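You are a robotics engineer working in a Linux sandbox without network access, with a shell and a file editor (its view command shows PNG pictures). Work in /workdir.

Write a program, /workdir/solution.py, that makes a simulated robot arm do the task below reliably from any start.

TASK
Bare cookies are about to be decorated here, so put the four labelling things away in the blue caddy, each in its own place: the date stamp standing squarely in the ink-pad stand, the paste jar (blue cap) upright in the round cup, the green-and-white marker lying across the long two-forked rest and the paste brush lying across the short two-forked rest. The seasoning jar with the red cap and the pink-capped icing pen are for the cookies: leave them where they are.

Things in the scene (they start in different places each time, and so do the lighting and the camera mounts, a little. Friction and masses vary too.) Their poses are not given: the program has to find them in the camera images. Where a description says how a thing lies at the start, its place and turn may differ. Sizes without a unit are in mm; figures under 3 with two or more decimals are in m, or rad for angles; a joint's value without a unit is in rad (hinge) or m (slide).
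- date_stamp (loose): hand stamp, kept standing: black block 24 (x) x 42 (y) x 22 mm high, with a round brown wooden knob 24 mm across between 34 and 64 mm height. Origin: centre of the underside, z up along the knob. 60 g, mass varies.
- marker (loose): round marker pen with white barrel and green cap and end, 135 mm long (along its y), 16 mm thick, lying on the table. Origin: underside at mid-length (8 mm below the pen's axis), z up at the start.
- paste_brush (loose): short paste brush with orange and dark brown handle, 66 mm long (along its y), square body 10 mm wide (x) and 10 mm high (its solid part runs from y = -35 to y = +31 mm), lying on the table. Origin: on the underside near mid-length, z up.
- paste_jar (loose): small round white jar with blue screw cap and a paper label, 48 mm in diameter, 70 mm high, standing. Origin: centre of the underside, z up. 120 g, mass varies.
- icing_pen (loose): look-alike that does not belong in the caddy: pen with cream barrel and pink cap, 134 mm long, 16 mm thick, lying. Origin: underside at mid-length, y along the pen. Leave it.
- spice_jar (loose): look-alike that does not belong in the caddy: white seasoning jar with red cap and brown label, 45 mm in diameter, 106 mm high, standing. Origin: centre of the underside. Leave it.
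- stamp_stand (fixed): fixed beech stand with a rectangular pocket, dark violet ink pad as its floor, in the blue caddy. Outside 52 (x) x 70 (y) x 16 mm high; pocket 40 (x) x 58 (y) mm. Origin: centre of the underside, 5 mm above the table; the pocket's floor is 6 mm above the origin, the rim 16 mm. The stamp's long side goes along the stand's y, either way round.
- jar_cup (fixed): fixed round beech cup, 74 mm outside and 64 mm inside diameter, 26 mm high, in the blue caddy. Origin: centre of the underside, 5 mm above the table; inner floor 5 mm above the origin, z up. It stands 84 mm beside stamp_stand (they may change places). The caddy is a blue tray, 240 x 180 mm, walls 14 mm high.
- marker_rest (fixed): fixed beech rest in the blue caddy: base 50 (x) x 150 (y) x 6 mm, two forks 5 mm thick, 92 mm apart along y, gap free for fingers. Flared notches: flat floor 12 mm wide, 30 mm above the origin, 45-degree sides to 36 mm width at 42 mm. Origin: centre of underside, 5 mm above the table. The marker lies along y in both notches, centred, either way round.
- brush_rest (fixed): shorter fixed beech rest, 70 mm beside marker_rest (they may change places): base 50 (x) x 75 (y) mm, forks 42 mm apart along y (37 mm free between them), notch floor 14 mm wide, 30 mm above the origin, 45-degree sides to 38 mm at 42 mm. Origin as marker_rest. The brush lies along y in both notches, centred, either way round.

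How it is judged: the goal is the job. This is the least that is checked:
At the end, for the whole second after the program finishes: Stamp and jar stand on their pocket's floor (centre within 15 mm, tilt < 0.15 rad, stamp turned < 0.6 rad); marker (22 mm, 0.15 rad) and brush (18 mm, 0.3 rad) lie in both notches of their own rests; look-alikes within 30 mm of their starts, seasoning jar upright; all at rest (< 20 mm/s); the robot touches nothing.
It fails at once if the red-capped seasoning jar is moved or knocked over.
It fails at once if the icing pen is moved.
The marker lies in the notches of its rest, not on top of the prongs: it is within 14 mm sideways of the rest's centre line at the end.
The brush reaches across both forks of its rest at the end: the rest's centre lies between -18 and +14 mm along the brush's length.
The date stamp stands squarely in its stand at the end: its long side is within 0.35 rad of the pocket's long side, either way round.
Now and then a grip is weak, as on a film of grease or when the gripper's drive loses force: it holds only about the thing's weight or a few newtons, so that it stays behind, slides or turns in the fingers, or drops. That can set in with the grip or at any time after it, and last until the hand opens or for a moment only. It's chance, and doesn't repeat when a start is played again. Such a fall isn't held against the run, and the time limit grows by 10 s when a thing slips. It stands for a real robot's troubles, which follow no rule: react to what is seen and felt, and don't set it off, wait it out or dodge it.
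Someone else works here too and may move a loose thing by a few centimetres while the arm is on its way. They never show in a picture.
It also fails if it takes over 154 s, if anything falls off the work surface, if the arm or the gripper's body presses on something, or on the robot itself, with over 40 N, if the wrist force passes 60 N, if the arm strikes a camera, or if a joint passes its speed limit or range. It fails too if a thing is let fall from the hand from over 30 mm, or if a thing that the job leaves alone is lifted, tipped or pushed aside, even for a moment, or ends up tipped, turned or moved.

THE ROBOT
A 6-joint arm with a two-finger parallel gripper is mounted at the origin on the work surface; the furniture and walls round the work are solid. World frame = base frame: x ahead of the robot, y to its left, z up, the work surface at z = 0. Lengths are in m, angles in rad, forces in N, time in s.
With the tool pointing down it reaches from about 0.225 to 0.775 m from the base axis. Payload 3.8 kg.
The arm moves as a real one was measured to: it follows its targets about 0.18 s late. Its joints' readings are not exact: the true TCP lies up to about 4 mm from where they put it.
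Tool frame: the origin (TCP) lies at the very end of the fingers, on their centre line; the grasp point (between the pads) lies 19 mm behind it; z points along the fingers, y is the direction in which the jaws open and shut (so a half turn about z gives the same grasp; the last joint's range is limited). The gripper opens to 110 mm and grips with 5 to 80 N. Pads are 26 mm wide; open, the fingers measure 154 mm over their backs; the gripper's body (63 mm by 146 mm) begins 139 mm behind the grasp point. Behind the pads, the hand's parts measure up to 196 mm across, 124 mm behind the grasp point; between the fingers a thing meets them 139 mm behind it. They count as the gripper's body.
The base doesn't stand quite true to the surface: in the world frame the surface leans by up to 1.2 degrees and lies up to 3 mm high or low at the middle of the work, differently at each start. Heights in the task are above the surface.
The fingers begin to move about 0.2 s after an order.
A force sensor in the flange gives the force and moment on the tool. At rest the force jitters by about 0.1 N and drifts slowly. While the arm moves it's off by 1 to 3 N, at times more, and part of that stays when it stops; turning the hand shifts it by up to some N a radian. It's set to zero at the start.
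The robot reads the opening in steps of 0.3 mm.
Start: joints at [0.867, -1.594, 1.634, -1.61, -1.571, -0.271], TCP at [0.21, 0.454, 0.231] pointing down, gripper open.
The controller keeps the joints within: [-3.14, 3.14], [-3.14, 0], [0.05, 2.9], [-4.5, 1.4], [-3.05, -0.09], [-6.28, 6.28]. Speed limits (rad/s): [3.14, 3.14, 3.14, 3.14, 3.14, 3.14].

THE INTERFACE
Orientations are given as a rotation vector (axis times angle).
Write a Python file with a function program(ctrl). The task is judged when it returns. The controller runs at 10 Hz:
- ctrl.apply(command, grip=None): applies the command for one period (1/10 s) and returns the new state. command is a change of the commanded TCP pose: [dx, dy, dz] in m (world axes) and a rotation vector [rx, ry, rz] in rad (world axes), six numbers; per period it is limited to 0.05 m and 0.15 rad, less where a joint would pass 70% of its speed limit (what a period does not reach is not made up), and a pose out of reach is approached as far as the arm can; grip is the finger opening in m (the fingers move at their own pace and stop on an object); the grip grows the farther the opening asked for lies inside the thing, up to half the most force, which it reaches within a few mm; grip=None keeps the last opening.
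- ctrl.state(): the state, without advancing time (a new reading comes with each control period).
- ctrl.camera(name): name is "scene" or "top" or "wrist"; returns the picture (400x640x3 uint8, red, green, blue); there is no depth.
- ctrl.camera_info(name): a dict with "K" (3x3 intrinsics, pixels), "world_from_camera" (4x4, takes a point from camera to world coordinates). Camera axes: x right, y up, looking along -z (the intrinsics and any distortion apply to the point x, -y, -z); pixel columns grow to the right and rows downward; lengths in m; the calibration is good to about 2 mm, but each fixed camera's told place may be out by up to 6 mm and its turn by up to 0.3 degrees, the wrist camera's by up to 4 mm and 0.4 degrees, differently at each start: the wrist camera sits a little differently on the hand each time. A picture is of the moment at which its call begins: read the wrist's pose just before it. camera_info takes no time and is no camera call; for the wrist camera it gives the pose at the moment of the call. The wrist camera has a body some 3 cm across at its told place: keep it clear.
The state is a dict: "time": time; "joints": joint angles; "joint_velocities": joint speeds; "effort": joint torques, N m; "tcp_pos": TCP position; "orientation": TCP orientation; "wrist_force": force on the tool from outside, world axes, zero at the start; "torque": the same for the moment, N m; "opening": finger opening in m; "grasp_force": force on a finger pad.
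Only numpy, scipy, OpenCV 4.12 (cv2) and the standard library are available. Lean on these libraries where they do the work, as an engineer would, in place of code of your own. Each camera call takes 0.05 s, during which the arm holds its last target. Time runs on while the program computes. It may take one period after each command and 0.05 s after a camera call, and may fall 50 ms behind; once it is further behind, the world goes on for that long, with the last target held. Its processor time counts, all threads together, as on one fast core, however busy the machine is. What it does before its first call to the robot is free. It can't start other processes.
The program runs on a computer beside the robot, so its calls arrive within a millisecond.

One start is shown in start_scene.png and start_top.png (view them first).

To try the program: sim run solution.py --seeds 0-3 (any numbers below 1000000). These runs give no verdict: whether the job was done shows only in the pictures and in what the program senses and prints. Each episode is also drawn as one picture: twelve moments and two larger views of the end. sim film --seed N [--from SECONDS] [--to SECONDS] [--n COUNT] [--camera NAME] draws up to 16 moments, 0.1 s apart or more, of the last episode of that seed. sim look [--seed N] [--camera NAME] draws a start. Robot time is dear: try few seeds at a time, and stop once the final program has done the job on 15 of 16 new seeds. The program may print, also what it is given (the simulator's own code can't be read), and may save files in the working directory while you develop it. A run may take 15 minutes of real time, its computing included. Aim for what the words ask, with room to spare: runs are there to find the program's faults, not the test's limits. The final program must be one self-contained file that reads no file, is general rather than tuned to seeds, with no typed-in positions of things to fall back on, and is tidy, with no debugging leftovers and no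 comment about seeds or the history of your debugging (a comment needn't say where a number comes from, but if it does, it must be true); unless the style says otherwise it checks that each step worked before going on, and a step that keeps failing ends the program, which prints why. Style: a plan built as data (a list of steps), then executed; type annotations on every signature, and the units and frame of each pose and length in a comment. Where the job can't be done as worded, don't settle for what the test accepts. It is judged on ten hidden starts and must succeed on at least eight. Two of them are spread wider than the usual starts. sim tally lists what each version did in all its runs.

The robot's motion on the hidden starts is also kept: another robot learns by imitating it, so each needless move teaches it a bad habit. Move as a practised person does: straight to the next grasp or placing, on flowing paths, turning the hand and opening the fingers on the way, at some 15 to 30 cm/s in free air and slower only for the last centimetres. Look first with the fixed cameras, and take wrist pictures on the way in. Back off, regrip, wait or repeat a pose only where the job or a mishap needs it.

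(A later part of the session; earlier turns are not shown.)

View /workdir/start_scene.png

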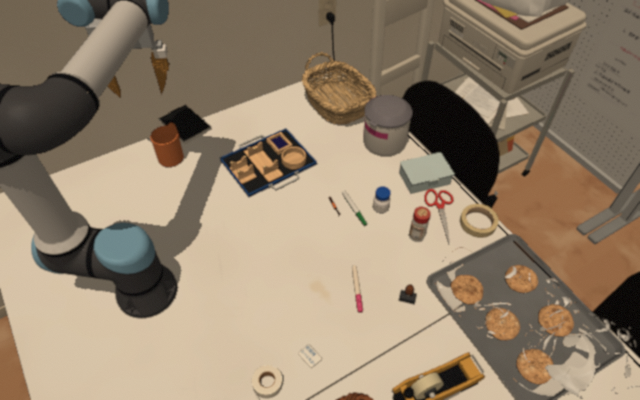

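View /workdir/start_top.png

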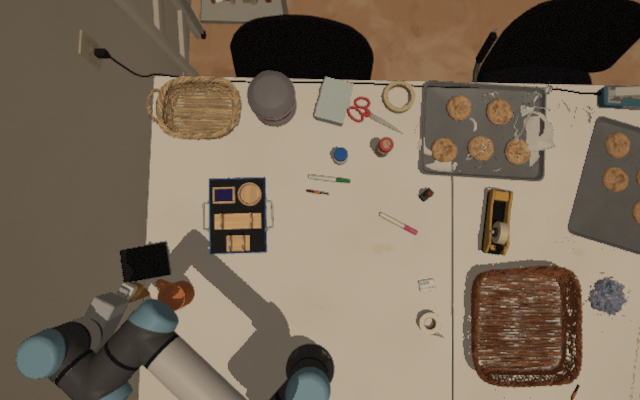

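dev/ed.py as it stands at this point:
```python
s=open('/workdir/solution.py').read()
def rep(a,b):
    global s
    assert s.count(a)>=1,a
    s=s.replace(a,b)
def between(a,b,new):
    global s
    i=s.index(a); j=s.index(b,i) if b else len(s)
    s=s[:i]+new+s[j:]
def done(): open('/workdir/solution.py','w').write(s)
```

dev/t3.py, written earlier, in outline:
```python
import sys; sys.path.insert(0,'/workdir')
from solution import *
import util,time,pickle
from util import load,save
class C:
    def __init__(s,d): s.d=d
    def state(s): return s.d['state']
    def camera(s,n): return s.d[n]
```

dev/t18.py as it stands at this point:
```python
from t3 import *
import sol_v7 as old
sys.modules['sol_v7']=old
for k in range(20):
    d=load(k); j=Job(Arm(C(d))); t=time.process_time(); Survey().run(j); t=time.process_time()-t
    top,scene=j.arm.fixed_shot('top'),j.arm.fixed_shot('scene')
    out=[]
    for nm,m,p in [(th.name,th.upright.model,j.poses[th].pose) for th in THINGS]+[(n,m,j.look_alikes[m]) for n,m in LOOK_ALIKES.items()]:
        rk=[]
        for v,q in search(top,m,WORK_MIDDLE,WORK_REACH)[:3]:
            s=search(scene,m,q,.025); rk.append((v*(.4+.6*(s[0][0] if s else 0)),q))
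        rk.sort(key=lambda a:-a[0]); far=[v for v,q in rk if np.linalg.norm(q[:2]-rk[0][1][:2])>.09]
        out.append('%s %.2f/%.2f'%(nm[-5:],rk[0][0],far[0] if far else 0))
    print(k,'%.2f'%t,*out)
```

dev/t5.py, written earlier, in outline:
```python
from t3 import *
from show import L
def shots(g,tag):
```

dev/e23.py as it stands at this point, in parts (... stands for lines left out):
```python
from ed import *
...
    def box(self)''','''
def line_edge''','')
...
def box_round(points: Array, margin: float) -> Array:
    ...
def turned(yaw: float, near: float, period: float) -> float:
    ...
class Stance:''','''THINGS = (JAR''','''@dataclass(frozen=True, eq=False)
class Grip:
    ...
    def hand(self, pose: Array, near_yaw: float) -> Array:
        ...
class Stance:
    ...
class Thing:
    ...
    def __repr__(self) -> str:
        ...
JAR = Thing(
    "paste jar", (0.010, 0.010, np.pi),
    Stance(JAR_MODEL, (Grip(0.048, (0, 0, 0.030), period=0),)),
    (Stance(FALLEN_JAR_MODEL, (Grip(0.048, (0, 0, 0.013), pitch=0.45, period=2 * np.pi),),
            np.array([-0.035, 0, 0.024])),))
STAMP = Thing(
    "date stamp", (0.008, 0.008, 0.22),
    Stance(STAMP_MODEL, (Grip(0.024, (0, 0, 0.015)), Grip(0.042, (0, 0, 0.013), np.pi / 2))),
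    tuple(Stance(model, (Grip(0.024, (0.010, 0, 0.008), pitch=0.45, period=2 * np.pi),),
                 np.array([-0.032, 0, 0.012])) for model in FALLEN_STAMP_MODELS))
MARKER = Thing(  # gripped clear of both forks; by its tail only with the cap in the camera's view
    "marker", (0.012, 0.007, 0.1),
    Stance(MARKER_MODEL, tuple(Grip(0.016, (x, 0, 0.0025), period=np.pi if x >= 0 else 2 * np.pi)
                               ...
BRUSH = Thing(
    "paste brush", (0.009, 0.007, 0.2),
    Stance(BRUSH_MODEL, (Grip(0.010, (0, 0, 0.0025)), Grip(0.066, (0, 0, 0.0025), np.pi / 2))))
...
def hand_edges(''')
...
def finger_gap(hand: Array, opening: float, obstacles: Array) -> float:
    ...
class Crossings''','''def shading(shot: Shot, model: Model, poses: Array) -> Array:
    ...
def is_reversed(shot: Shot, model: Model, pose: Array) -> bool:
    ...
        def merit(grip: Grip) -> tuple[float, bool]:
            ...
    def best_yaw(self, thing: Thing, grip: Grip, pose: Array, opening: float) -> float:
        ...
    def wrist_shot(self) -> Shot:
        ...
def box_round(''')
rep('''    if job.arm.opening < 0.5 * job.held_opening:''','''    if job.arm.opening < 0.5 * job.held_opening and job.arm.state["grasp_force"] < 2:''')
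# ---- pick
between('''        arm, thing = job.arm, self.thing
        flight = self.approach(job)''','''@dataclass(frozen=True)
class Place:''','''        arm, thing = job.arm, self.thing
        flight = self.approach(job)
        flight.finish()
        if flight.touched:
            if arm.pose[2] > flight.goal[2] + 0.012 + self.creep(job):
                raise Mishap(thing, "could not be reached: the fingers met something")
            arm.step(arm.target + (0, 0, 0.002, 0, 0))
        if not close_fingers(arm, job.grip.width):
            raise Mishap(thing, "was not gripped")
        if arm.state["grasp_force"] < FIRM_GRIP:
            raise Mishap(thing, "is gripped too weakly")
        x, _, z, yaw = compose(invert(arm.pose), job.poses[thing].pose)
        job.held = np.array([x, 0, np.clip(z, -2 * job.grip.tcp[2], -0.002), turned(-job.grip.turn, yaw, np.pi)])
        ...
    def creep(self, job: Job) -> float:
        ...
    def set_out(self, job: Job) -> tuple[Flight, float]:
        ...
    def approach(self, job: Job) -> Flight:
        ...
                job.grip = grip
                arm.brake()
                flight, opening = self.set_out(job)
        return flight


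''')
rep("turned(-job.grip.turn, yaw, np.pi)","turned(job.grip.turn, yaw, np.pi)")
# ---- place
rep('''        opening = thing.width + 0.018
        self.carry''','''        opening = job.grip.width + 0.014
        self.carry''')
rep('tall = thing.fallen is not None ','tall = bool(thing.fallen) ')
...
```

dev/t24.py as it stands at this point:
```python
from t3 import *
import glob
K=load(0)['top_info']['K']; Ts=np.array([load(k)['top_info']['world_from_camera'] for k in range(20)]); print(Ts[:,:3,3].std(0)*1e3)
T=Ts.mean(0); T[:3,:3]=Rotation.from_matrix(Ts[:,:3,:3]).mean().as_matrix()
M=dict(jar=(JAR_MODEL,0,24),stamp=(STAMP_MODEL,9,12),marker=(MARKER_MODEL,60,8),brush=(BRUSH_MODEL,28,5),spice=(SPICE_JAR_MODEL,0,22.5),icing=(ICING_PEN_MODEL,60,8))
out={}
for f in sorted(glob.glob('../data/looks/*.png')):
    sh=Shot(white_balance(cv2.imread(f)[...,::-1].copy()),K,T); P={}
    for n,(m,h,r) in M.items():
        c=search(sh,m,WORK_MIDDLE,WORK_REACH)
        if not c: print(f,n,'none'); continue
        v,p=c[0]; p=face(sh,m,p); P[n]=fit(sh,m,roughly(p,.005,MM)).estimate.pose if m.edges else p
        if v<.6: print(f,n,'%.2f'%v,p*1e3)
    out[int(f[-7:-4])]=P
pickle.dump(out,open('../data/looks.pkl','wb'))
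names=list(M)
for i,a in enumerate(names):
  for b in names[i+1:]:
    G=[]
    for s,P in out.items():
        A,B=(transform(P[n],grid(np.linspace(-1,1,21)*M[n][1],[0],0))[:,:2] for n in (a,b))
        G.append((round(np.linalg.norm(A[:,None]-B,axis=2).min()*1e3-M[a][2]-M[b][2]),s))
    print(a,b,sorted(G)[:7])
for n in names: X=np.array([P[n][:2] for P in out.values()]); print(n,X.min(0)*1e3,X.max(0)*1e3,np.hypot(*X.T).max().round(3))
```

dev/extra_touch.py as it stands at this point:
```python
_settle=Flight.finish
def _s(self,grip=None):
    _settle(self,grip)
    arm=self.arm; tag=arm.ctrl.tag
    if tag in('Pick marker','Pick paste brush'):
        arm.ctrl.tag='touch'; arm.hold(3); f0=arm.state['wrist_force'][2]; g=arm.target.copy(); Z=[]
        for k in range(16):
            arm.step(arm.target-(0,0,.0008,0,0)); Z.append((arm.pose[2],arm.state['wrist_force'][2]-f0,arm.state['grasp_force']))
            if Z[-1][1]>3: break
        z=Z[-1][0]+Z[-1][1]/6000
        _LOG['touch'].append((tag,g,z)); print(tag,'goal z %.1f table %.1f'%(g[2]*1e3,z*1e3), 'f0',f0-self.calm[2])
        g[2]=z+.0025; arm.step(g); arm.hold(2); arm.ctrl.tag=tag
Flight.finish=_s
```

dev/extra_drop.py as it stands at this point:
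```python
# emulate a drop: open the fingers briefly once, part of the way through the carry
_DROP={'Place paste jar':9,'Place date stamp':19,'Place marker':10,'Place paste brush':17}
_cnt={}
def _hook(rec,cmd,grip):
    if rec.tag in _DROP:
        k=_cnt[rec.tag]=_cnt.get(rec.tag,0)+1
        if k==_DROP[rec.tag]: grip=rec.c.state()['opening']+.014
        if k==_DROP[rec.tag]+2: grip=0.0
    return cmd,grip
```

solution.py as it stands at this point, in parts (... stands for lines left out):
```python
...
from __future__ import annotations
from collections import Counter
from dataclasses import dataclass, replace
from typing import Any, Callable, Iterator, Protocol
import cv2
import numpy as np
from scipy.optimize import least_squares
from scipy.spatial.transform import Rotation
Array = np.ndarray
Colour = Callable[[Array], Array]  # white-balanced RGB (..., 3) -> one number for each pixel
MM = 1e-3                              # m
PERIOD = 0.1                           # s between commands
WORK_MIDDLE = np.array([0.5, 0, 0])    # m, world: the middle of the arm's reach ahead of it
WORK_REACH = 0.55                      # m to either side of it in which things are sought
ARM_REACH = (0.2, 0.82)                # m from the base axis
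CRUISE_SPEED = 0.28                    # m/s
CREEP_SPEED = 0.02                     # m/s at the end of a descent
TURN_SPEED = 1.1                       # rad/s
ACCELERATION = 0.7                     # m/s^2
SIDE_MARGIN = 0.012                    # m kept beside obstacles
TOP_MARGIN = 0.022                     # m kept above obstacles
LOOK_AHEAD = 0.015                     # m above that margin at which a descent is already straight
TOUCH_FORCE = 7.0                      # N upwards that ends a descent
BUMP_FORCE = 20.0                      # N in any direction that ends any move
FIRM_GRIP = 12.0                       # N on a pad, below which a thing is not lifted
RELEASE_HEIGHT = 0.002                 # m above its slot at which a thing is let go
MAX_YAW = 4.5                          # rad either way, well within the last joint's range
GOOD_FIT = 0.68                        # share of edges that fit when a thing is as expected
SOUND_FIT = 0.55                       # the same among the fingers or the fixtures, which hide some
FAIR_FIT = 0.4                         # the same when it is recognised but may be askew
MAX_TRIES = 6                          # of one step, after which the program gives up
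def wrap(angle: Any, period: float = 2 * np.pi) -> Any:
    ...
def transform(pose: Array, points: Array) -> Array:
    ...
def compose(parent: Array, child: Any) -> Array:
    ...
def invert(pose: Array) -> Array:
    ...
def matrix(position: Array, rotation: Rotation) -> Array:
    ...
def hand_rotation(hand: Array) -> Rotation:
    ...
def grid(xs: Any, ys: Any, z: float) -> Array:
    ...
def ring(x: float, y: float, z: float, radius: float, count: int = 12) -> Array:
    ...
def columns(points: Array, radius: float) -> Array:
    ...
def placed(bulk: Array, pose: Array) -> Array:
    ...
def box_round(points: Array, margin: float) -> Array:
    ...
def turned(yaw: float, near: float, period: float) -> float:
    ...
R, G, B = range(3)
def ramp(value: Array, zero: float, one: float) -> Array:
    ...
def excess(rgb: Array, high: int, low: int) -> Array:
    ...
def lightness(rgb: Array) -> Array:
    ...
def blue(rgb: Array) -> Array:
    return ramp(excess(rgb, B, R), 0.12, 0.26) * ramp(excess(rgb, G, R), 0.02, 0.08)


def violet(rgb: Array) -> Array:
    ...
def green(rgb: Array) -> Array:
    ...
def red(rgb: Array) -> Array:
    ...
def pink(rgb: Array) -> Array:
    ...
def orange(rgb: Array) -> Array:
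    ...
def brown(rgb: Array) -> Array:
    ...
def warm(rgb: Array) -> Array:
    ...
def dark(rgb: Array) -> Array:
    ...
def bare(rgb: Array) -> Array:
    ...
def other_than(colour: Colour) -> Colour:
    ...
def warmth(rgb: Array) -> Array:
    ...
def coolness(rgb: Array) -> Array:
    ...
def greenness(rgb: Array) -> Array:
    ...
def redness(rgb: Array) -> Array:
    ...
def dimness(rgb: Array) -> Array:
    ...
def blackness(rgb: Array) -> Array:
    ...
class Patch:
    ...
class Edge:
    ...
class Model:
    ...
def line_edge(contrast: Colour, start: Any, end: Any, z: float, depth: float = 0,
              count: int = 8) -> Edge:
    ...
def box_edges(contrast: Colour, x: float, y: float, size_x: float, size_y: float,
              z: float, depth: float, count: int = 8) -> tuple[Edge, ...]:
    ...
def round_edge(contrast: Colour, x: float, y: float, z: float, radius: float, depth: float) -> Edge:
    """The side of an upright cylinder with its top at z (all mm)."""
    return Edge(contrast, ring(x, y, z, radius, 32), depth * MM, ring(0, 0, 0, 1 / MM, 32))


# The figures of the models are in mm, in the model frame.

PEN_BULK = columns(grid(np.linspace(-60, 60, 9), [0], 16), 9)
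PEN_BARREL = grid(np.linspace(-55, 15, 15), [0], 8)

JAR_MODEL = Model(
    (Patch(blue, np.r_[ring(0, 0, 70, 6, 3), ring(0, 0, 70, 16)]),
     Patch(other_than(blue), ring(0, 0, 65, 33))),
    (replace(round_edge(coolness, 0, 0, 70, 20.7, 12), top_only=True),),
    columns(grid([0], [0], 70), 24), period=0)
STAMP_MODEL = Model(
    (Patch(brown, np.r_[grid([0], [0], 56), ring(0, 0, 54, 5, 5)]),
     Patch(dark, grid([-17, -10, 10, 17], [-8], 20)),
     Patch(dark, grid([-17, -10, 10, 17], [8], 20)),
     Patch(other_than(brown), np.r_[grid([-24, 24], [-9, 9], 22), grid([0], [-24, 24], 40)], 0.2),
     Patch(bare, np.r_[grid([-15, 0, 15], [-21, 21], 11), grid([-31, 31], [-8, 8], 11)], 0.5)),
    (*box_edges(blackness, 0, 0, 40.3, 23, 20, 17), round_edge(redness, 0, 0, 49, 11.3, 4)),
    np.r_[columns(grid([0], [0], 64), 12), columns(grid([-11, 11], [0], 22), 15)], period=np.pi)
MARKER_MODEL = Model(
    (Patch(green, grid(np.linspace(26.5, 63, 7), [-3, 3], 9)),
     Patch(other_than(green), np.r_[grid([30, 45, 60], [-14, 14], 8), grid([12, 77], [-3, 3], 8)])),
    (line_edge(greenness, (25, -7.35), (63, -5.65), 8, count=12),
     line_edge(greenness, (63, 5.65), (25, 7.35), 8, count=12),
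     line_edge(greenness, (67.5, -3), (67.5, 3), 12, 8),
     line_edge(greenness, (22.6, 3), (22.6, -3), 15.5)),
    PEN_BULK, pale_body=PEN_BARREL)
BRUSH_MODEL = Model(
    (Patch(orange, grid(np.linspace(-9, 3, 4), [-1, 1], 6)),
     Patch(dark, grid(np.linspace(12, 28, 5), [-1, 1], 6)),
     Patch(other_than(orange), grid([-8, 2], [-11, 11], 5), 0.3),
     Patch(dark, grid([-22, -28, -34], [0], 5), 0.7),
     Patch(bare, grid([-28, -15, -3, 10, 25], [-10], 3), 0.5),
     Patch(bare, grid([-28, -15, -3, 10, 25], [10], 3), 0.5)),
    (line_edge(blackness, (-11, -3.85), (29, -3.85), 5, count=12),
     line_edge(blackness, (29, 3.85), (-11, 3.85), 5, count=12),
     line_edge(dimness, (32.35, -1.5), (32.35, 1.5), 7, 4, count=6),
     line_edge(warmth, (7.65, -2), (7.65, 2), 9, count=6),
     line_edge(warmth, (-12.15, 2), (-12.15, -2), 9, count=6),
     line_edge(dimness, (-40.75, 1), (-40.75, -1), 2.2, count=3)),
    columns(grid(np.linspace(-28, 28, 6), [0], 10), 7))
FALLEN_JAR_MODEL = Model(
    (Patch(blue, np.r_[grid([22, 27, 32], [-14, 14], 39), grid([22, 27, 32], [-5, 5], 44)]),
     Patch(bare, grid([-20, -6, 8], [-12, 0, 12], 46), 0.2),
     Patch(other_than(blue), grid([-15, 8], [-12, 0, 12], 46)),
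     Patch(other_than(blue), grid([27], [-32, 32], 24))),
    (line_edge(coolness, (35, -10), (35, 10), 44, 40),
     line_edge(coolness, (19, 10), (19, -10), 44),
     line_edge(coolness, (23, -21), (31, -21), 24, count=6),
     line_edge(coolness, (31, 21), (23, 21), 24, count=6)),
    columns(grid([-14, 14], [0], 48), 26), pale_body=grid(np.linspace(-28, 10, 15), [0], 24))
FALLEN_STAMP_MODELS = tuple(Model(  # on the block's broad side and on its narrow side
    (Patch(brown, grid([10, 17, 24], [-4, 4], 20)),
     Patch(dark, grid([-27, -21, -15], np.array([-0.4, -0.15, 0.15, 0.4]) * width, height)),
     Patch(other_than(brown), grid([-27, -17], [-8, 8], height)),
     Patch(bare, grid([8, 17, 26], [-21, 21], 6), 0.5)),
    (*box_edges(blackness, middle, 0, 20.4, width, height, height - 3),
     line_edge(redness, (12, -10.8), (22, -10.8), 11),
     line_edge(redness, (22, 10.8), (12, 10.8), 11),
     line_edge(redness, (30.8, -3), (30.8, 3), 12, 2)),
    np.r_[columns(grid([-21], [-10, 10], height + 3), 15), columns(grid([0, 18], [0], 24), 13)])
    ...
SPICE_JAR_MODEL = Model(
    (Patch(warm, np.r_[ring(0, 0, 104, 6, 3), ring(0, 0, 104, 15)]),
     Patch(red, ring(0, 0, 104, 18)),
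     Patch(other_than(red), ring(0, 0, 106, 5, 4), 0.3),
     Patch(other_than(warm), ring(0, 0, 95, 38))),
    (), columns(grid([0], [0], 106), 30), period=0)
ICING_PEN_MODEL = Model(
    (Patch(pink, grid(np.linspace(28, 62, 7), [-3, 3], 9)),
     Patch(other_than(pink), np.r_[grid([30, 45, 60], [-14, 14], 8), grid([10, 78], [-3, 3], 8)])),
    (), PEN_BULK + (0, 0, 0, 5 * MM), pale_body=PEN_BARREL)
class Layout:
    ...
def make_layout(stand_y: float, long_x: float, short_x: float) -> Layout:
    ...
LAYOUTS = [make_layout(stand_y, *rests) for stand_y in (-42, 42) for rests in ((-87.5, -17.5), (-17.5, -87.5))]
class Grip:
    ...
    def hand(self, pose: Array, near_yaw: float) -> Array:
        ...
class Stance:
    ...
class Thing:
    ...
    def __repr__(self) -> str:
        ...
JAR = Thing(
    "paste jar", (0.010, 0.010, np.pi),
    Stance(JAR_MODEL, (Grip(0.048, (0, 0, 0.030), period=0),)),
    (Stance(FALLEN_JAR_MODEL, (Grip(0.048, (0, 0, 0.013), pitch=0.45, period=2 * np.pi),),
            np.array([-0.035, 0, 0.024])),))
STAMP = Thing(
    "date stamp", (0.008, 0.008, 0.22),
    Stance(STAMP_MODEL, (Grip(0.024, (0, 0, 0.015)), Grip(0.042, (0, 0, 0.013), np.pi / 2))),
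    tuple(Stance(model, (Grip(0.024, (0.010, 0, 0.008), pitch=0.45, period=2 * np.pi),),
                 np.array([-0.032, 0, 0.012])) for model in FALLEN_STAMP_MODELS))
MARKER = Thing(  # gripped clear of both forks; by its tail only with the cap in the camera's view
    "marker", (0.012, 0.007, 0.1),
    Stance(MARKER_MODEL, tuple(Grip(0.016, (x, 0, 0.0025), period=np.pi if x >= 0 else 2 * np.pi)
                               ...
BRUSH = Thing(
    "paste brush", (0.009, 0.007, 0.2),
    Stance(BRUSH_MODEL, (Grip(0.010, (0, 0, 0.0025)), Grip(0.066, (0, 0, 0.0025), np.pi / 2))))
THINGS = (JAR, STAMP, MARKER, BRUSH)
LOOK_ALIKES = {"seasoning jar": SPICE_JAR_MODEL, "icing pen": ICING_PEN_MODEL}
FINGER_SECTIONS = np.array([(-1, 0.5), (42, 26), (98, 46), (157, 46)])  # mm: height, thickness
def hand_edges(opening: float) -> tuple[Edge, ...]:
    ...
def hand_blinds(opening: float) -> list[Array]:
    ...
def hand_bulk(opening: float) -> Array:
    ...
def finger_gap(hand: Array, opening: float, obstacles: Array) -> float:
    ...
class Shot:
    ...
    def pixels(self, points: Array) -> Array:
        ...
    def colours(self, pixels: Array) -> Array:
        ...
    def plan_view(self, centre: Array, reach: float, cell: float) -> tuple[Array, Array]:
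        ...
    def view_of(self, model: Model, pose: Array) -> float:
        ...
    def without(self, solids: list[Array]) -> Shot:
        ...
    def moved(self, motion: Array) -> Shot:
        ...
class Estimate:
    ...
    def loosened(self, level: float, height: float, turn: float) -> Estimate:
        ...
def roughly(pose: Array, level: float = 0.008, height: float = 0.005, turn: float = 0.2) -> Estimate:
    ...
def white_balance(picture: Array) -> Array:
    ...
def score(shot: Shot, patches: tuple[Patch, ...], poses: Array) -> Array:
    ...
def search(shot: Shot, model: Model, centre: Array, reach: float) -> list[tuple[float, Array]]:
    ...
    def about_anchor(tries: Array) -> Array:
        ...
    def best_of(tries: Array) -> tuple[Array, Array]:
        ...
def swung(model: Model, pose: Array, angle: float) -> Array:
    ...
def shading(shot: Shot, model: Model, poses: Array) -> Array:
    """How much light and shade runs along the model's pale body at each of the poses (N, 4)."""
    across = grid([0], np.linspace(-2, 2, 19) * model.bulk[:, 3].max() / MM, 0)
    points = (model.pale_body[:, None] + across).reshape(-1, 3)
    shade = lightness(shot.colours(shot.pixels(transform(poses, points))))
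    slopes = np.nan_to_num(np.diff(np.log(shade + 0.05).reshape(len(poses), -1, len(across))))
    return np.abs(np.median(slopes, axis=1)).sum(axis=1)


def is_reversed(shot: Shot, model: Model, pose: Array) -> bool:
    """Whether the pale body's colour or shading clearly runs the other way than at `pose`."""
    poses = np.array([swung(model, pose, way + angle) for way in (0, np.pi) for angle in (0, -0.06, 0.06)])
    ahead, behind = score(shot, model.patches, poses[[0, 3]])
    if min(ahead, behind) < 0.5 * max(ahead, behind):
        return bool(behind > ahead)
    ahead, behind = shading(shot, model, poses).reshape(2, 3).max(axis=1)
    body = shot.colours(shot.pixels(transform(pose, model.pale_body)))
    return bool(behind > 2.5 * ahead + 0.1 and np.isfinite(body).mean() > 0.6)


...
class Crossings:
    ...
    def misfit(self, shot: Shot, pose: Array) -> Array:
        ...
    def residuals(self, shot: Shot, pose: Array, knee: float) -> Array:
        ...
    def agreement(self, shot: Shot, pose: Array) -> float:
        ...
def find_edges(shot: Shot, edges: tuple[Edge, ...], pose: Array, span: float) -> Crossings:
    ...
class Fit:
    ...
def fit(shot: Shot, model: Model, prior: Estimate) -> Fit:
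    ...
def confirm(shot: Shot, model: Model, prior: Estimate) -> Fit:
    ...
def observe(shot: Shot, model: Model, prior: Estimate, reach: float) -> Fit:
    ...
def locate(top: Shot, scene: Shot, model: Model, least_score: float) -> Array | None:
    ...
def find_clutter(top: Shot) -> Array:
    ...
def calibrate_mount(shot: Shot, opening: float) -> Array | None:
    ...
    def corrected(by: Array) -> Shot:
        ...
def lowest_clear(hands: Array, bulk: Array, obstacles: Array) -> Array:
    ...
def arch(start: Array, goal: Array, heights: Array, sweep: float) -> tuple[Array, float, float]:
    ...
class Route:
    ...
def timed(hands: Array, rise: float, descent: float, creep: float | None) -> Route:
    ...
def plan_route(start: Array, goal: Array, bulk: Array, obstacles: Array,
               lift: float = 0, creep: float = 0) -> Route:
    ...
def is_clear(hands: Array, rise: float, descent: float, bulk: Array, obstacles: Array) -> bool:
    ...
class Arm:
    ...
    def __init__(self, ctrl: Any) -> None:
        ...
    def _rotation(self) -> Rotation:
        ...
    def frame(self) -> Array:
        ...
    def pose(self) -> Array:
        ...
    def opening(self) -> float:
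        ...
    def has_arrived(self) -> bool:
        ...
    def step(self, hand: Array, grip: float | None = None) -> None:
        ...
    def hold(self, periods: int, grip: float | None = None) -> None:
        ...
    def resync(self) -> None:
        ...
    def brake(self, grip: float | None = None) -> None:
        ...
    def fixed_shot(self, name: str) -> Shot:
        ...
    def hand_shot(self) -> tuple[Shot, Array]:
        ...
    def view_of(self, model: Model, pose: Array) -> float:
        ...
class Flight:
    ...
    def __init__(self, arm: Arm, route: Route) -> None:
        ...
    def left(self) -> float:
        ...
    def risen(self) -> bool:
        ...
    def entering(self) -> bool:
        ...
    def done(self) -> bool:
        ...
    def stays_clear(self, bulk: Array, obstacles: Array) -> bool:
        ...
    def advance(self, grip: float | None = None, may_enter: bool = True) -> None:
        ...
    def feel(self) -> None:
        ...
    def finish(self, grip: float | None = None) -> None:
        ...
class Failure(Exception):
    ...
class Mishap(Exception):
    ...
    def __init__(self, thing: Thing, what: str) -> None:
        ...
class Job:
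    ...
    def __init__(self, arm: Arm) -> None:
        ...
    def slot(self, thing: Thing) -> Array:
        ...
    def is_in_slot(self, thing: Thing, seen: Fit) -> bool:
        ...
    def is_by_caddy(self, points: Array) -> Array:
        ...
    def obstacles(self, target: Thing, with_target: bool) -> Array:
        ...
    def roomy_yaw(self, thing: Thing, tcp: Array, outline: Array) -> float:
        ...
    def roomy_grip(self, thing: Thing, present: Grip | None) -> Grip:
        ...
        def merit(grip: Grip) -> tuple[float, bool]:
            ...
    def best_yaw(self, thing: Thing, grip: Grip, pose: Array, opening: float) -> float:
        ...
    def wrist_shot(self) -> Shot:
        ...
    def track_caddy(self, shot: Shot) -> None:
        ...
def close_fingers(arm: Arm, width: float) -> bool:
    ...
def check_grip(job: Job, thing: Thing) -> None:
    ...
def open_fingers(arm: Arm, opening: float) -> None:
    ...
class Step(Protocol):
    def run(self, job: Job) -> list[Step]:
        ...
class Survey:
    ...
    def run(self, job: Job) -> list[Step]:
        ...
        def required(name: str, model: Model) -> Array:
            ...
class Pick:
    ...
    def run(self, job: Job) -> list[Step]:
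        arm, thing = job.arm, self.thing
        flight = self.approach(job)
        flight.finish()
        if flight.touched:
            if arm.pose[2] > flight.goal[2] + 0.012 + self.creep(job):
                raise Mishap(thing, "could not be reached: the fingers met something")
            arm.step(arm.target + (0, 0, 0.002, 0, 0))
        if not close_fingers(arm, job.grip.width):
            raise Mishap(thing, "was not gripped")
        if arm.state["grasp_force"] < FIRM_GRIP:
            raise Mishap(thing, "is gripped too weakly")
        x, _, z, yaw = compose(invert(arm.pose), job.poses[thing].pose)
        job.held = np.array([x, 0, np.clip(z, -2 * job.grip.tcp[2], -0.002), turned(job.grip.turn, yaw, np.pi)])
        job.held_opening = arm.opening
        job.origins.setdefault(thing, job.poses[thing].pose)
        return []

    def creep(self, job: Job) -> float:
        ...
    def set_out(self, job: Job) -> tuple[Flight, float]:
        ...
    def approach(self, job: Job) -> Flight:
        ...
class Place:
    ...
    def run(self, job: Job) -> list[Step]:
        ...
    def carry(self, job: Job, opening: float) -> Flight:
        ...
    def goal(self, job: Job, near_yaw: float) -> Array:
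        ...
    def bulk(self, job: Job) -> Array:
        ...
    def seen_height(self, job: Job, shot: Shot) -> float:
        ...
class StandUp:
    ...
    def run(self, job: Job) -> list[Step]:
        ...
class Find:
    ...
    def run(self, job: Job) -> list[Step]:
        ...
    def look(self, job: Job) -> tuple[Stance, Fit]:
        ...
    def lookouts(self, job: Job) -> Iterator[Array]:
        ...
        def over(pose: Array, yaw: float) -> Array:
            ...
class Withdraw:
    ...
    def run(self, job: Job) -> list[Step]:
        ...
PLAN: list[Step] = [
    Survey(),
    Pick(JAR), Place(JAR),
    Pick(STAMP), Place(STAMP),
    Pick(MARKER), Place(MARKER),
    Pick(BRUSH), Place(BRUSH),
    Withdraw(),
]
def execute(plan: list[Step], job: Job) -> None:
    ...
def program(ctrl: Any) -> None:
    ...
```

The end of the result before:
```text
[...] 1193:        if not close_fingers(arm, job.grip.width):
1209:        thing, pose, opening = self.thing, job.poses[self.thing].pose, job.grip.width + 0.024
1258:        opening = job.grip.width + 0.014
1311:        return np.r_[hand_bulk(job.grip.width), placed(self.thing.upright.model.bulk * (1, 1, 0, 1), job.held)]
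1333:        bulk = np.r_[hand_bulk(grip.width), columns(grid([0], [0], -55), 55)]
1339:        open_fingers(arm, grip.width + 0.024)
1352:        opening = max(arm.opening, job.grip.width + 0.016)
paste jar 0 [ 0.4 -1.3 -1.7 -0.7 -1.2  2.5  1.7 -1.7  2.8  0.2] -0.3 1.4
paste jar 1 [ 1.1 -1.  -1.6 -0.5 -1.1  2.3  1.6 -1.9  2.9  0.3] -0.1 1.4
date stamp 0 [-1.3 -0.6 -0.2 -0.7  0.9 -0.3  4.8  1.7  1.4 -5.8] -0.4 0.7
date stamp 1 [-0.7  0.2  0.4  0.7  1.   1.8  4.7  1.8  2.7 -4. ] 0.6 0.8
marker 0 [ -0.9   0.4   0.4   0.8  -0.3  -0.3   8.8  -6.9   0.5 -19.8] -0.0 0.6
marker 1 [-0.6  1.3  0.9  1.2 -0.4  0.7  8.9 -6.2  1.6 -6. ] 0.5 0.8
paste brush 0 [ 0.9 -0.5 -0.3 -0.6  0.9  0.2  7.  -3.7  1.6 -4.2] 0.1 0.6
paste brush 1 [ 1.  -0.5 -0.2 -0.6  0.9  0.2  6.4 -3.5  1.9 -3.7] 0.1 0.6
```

```bash
cd /workdir/dev && python3 - <<'E'
from ed import *
rep("turned(job.grip.turn, yaw, np.pi)","turned(-job.grip.turn, yaw, np.pi)")
done()
E
cat > t27.py <<'E'
from t3 import *
import glob
np.set_printoptions(precision=2)
K=load(0)['top_info']['K']; Ts=np.array([load(k)['top_info']['world_from_camera'] for k in range(20)])
T=Ts.mean(0); T[:3,:3]=Rotation.from_matrix(Ts[:,:3,:3]).mean().as_matrix()
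C_=[]
def one(name,im,top,scene):
    j=Job(Arm(C(load(0)))); j.poses={t:roughly(locate(top,scene,t.upright.model,.08)) for t in THINGS}; j.look_alikes={m:locate(top,scene,m,.08) for m in LOOK_ALIKES.values()}
    keep=np.concatenate([placed(m.bulk,p) for m,p in j.look_alikes.items()])
    for t in THINGS[1:]:
        g=j.roomy_grip(t,None); gaps=[finger_gap(q.hand(j.poses[t].pose,0),q.width+.024,keep)*1e3 for q in t.upright.grips]
        if g is not t.upright.grips[0] or gaps[0]<8: print(name,t,t.upright.grips.index(g),np.round(gaps))
    for m,p in ((MARKER_MODEL,j.poses[MARKER].pose),(ICING_PEN_MODEL,j.look_alikes[ICING_PEN_MODEL])):
        P=np.array([swung(m,p,w+a) for w in (0,np.pi) for a in np.linspace(-.24,.24,17)]); e=(shading(top,m,P)+shading(scene,m,P)).reshape(2,-1).max(1)
        pts=transform(p,grid(np.linspace(-90,160,125),np.linspace(-30,30,31),8)); px=top.pixels(pts).reshape(125,31,2).astype(np.float32)
        o=cv2.resize(cv2.remap(im,px,None,cv2.INTER_CUBIC),None,fx=2,fy=2); cv2.circle(o,(31,23),2,(0,0,255),-1); cv2.putText(o,str(name),(2,245),0,.45,(255,0,0),1)
        C_.append((e[0]/e[1],o))
for k in range(20):
    d=load(k); a=Arm(C(d)); one(k,d['top'],a.fixed_shot('top'),a.fixed_shot('scene'))
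for f in sorted(glob.glob('../data/looks/*.png')):
    im=cv2.imread(f)[...,::-1].copy(); sh=Shot(white_balance(im),K,T); one(int(f[-7:-4]),im,sh,sh)
    if '535' in f:
        c=sh.colours(sh.pixels(transform(np.array([.6625,-.055,0,0]),JAR_MODEL.patches[0].points))); print(c.mean(0),excess(c,B,R).mean(),excess(c,G,R).mean())
C_.sort(key=lambda c:c[0]); print([round(float(c[0]),2) for c in C_[:48]])
save('../m.png',np.vstack([np.hstack([c[1] for c in C_[i:i+24]]) for i in (0,24,130)]))
E
python3 t27.py
```

View /workdir/m.png

```text
16 paste brush 1 [4. 9.]
18 marker 1 [-13.  10. -19.  -2.  49.]
516 date stamp 1 [-17.  26.]
526 date stamp 1 [-4. 47.]
528 paste brush 1 [ 7. 19.]
[0.57 0.64 0.87] 0.19044307 0.051614035
551 date stamp 1 [-11.  42.]
554 paste brush 1 [-4. 34.]
557 marker 2 [ -5. -14.  21.  61. -14.]
561 paste brush 1 [-16.  33.]
566 marker 3 [-30. -15. -21.  19.  25.]
572 date stamp 1 [ 3. 57.]
573 paste brush 1 [-10.  29.]
578 paste brush 1 [ 5. 46.]
588 paste brush 1 [-21.  16.]
597 date stamp 0 [-14. -14.]
609 paste brush 1 [ 3. 15.]
612 date stamp 0 [-14. -14.]
[1.04, 1.11, 1.17, 1.25, 1.45, 1.48, 1.51, 2.02, 2.25, 2.26, 2.34, 2.41, 2.9, 4.87, 5.76, 6.24, 7.19, 7.39, 7.54, 8.46, 9.92, 10.33, 10.65, 10.86, 11.14, 13.13, 15.79, 17.57, 19.36, 19.44, 20.75, 22.98, 23.97, 24.24, 24.29, 24.92, 25.84, 26.46, 27.1, 28.16, 28.38, 28.47, 29.11, 29.37, 30.04, 30.09, 30.14, 30.45]
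```

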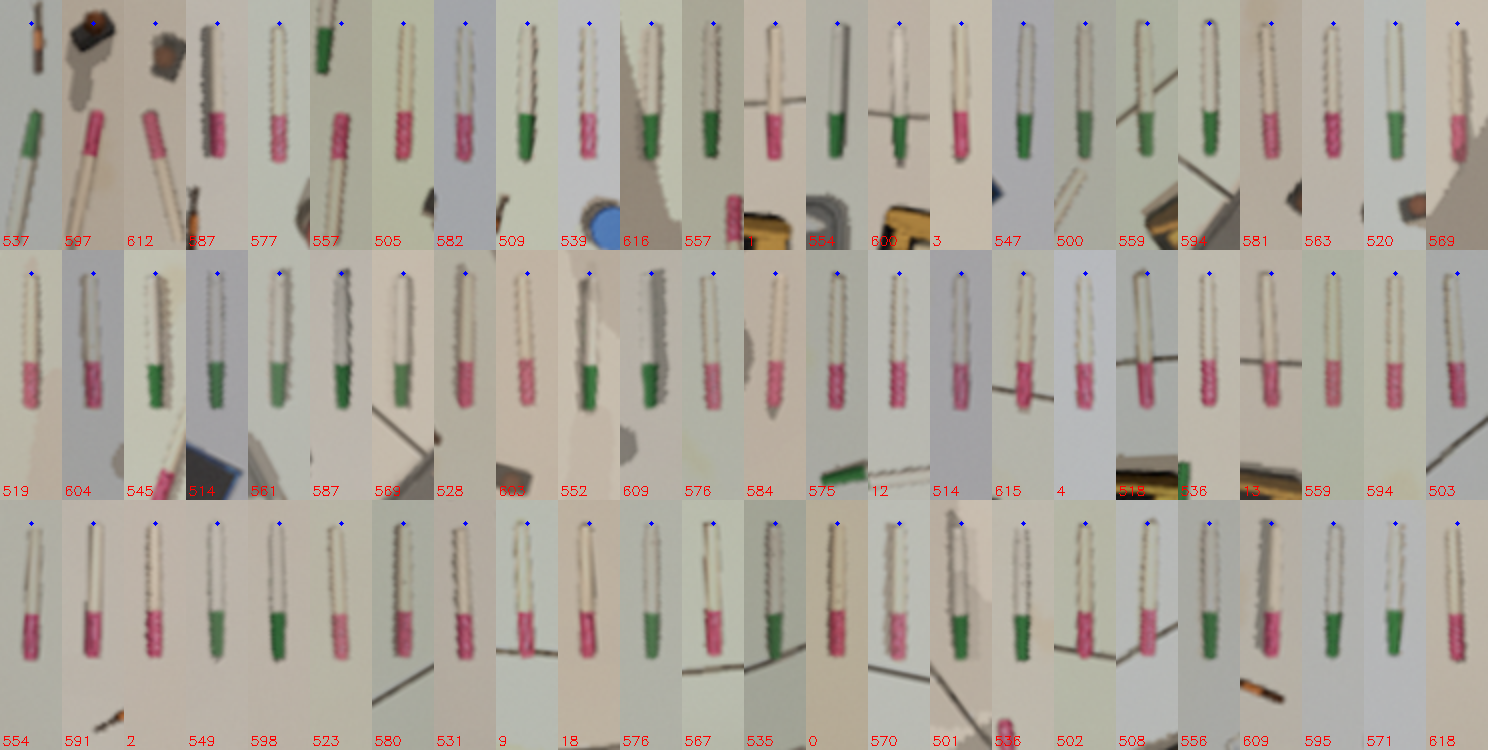

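```bash
cd /workdir/dev && python3 - <<'E'
from ed import *
rep('''    """How much light and shade runs along the model's pale body at each of the poses (N, 4)."""''','''    """How much light and shade runs along all three thirds of the pale body at each pose (N, 4)."""''')
rep('''.reshape(len(poses), -1, len(across))))
    return np.abs(np.median(slopes, axis=1)).sum(axis=1)''','''.reshape(len(poses), 3, -1, len(across))))
    return np.abs(np.median(slopes, axis=2)).min(axis=1).sum(axis=1)''')
rep('np.linspace(-55, 15, 15)','np.linspace(-58, 18, 15)')
rep('np.isfinite(body).mean() > 0.6','np.isfinite(body).mean() > 0.85')
rep('ramp(excess(rgb, B, R), 0.12, 0.26) * ramp(excess(rgb, G, R), 0.02, 0.08)','ramp(excess(rgb, B, R), 0.11, 0.22) * ramp(excess(rgb, G, R), 0.015, 0.06)')
done()
E
python3 t27.py; python3 t18.py | cut -c1-30 | tr '\n' ';'; cat > t28.py <<'E'
from t5 import *
import glob,os
R_=[]
for f in sorted(glob.glob('../data/[bcef]_*.pkl')):
    n=os.path.basename(f)[:-4]; g=L(n); e=[e for e in g['events'] if e[0]=='Pick marker'][0]; row=''
    for sh,s,im in shots(g,'Pick marker'):
        if s['time']>e[2]: continue
        p=fit(sh,MARKER_MODEL,roughly(e[4]['marker'])).estimate.pose
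        row+=' %d%d'%(is_reversed(sh,MARKER_MODEL,p),is_reversed(sh,MARKER_MODEL,swung(MARKER_MODEL,p,np.pi)))
    e=[e for e in g['events'] if e[0]=='Place marker'][-1]; sh=shots(g,'Place marker')[-1][0]
    print(n,row,'|',is_reversed(sh,MARKER_MODEL,e[4]['marker']))
E
python3 t28.py
```

View /workdir/m.png

```text
16 paste brush 1 [4. 9.]
18 marker 1 [-13.  10. -19.  -2.  49.]
516 date stamp 1 [-17.  26.]
526 date stamp 1 [-4. 47.]
528 paste brush 1 [ 6. 19.]
[0.57 0.64 0.87] 0.19044307 0.051614035
551 date stamp 1 [-11.  42.]
554 paste brush 1 [-4. 34.]
561 paste brush 1 [-16.  33.]
566 marker 3 [-30. -15. -21.  19.  25.]
572 date stamp 1 [ 3. 57.]
573 paste brush 1 [-10.  29.]
578 paste brush 1 [ 5. 46.]
588 paste brush 1 [-21.  16.]
609 paste brush 1 [ 3. 15.]
[1.08, 6.18, 8.27, 11.61, 11.97, 18.47, 19.05, 20.2, 20.56, 21.04, 21.14, 21.78, 23.34, 23.56, 24.49, 24.86, 25.93, 27.21, 27.84, 27.92, 27.96, 28.38, 28.95, 29.01, 30.2, 31.61, 31.79, 31.87, 31.98, 32.26, 32.29, 32.82, 33.04, 33.04, 33.23, 33.74, 33.78, 33.9, 34.14, 34.34, 34.76, 34.93, 34.98, 35.05, 36.03, 36.52, 36.59, 36.81]
0 0.46 e jar 0.92/0.18 stamp 0;1 0.35 e jar 1.00/0.21 stamp 0;2 0.39 e jar 0.96/0.21 stamp 0;3 0.41 e jar 0.88/0.18 stamp 0;4 0.44 e jar 1.00/0.13 stamp 0;5 0.50 e jar 0.77/0.09 stamp 0;6 0.58 e jar 1.00/0.09 stamp 0;7 0.51 e jar 0.84/0.14 stamp 0;8 0.57 e jar 0.90/0.10 stamp 0;9 0.41 e jar 1.00/0.09 stamp 0;10 0.51 e jar 1.00/0.21 stamp ;11 0.46 e jar 0.81/0.24 stamp ;12 0.45 e jar 0.97/0.15 stamp ;13 0.58 e jar 0.80/0.18 stamp ;14 0.52 e jar 1.00/0.20 stamp ;15 0.48 e jar 0.99/0.00 stamp ;16 0.37 e jar 1.00/0.08 stamp ;17 0.38 e jar 1.00/0.13 stamp ;18 0.41 e jar 0.86/0.20 stamp ;19 0.41 e jar 0.94/0.12 stamp ;b_6011  00 01 01 00 00 | False
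b_8257  00 00 00 00 | False
b_8355  00 00 01 00 00 | False
b_9764  00 00 00 00 | False
c_0030  00 00 01 00 00 | False
c_4721  00 00 00 00 00 | False
c_7928  00 00 00 | False
c_8257  00 00 00 00 | False
c_9286  00 01 00 | False
c_9502  00 00 00 | False
e_1284  00 00 00 | False
e_1891  00 00 00 00 | False
e_2260  00 00 01 00 00 | False
f_9391  00 00 00 00 | False
```

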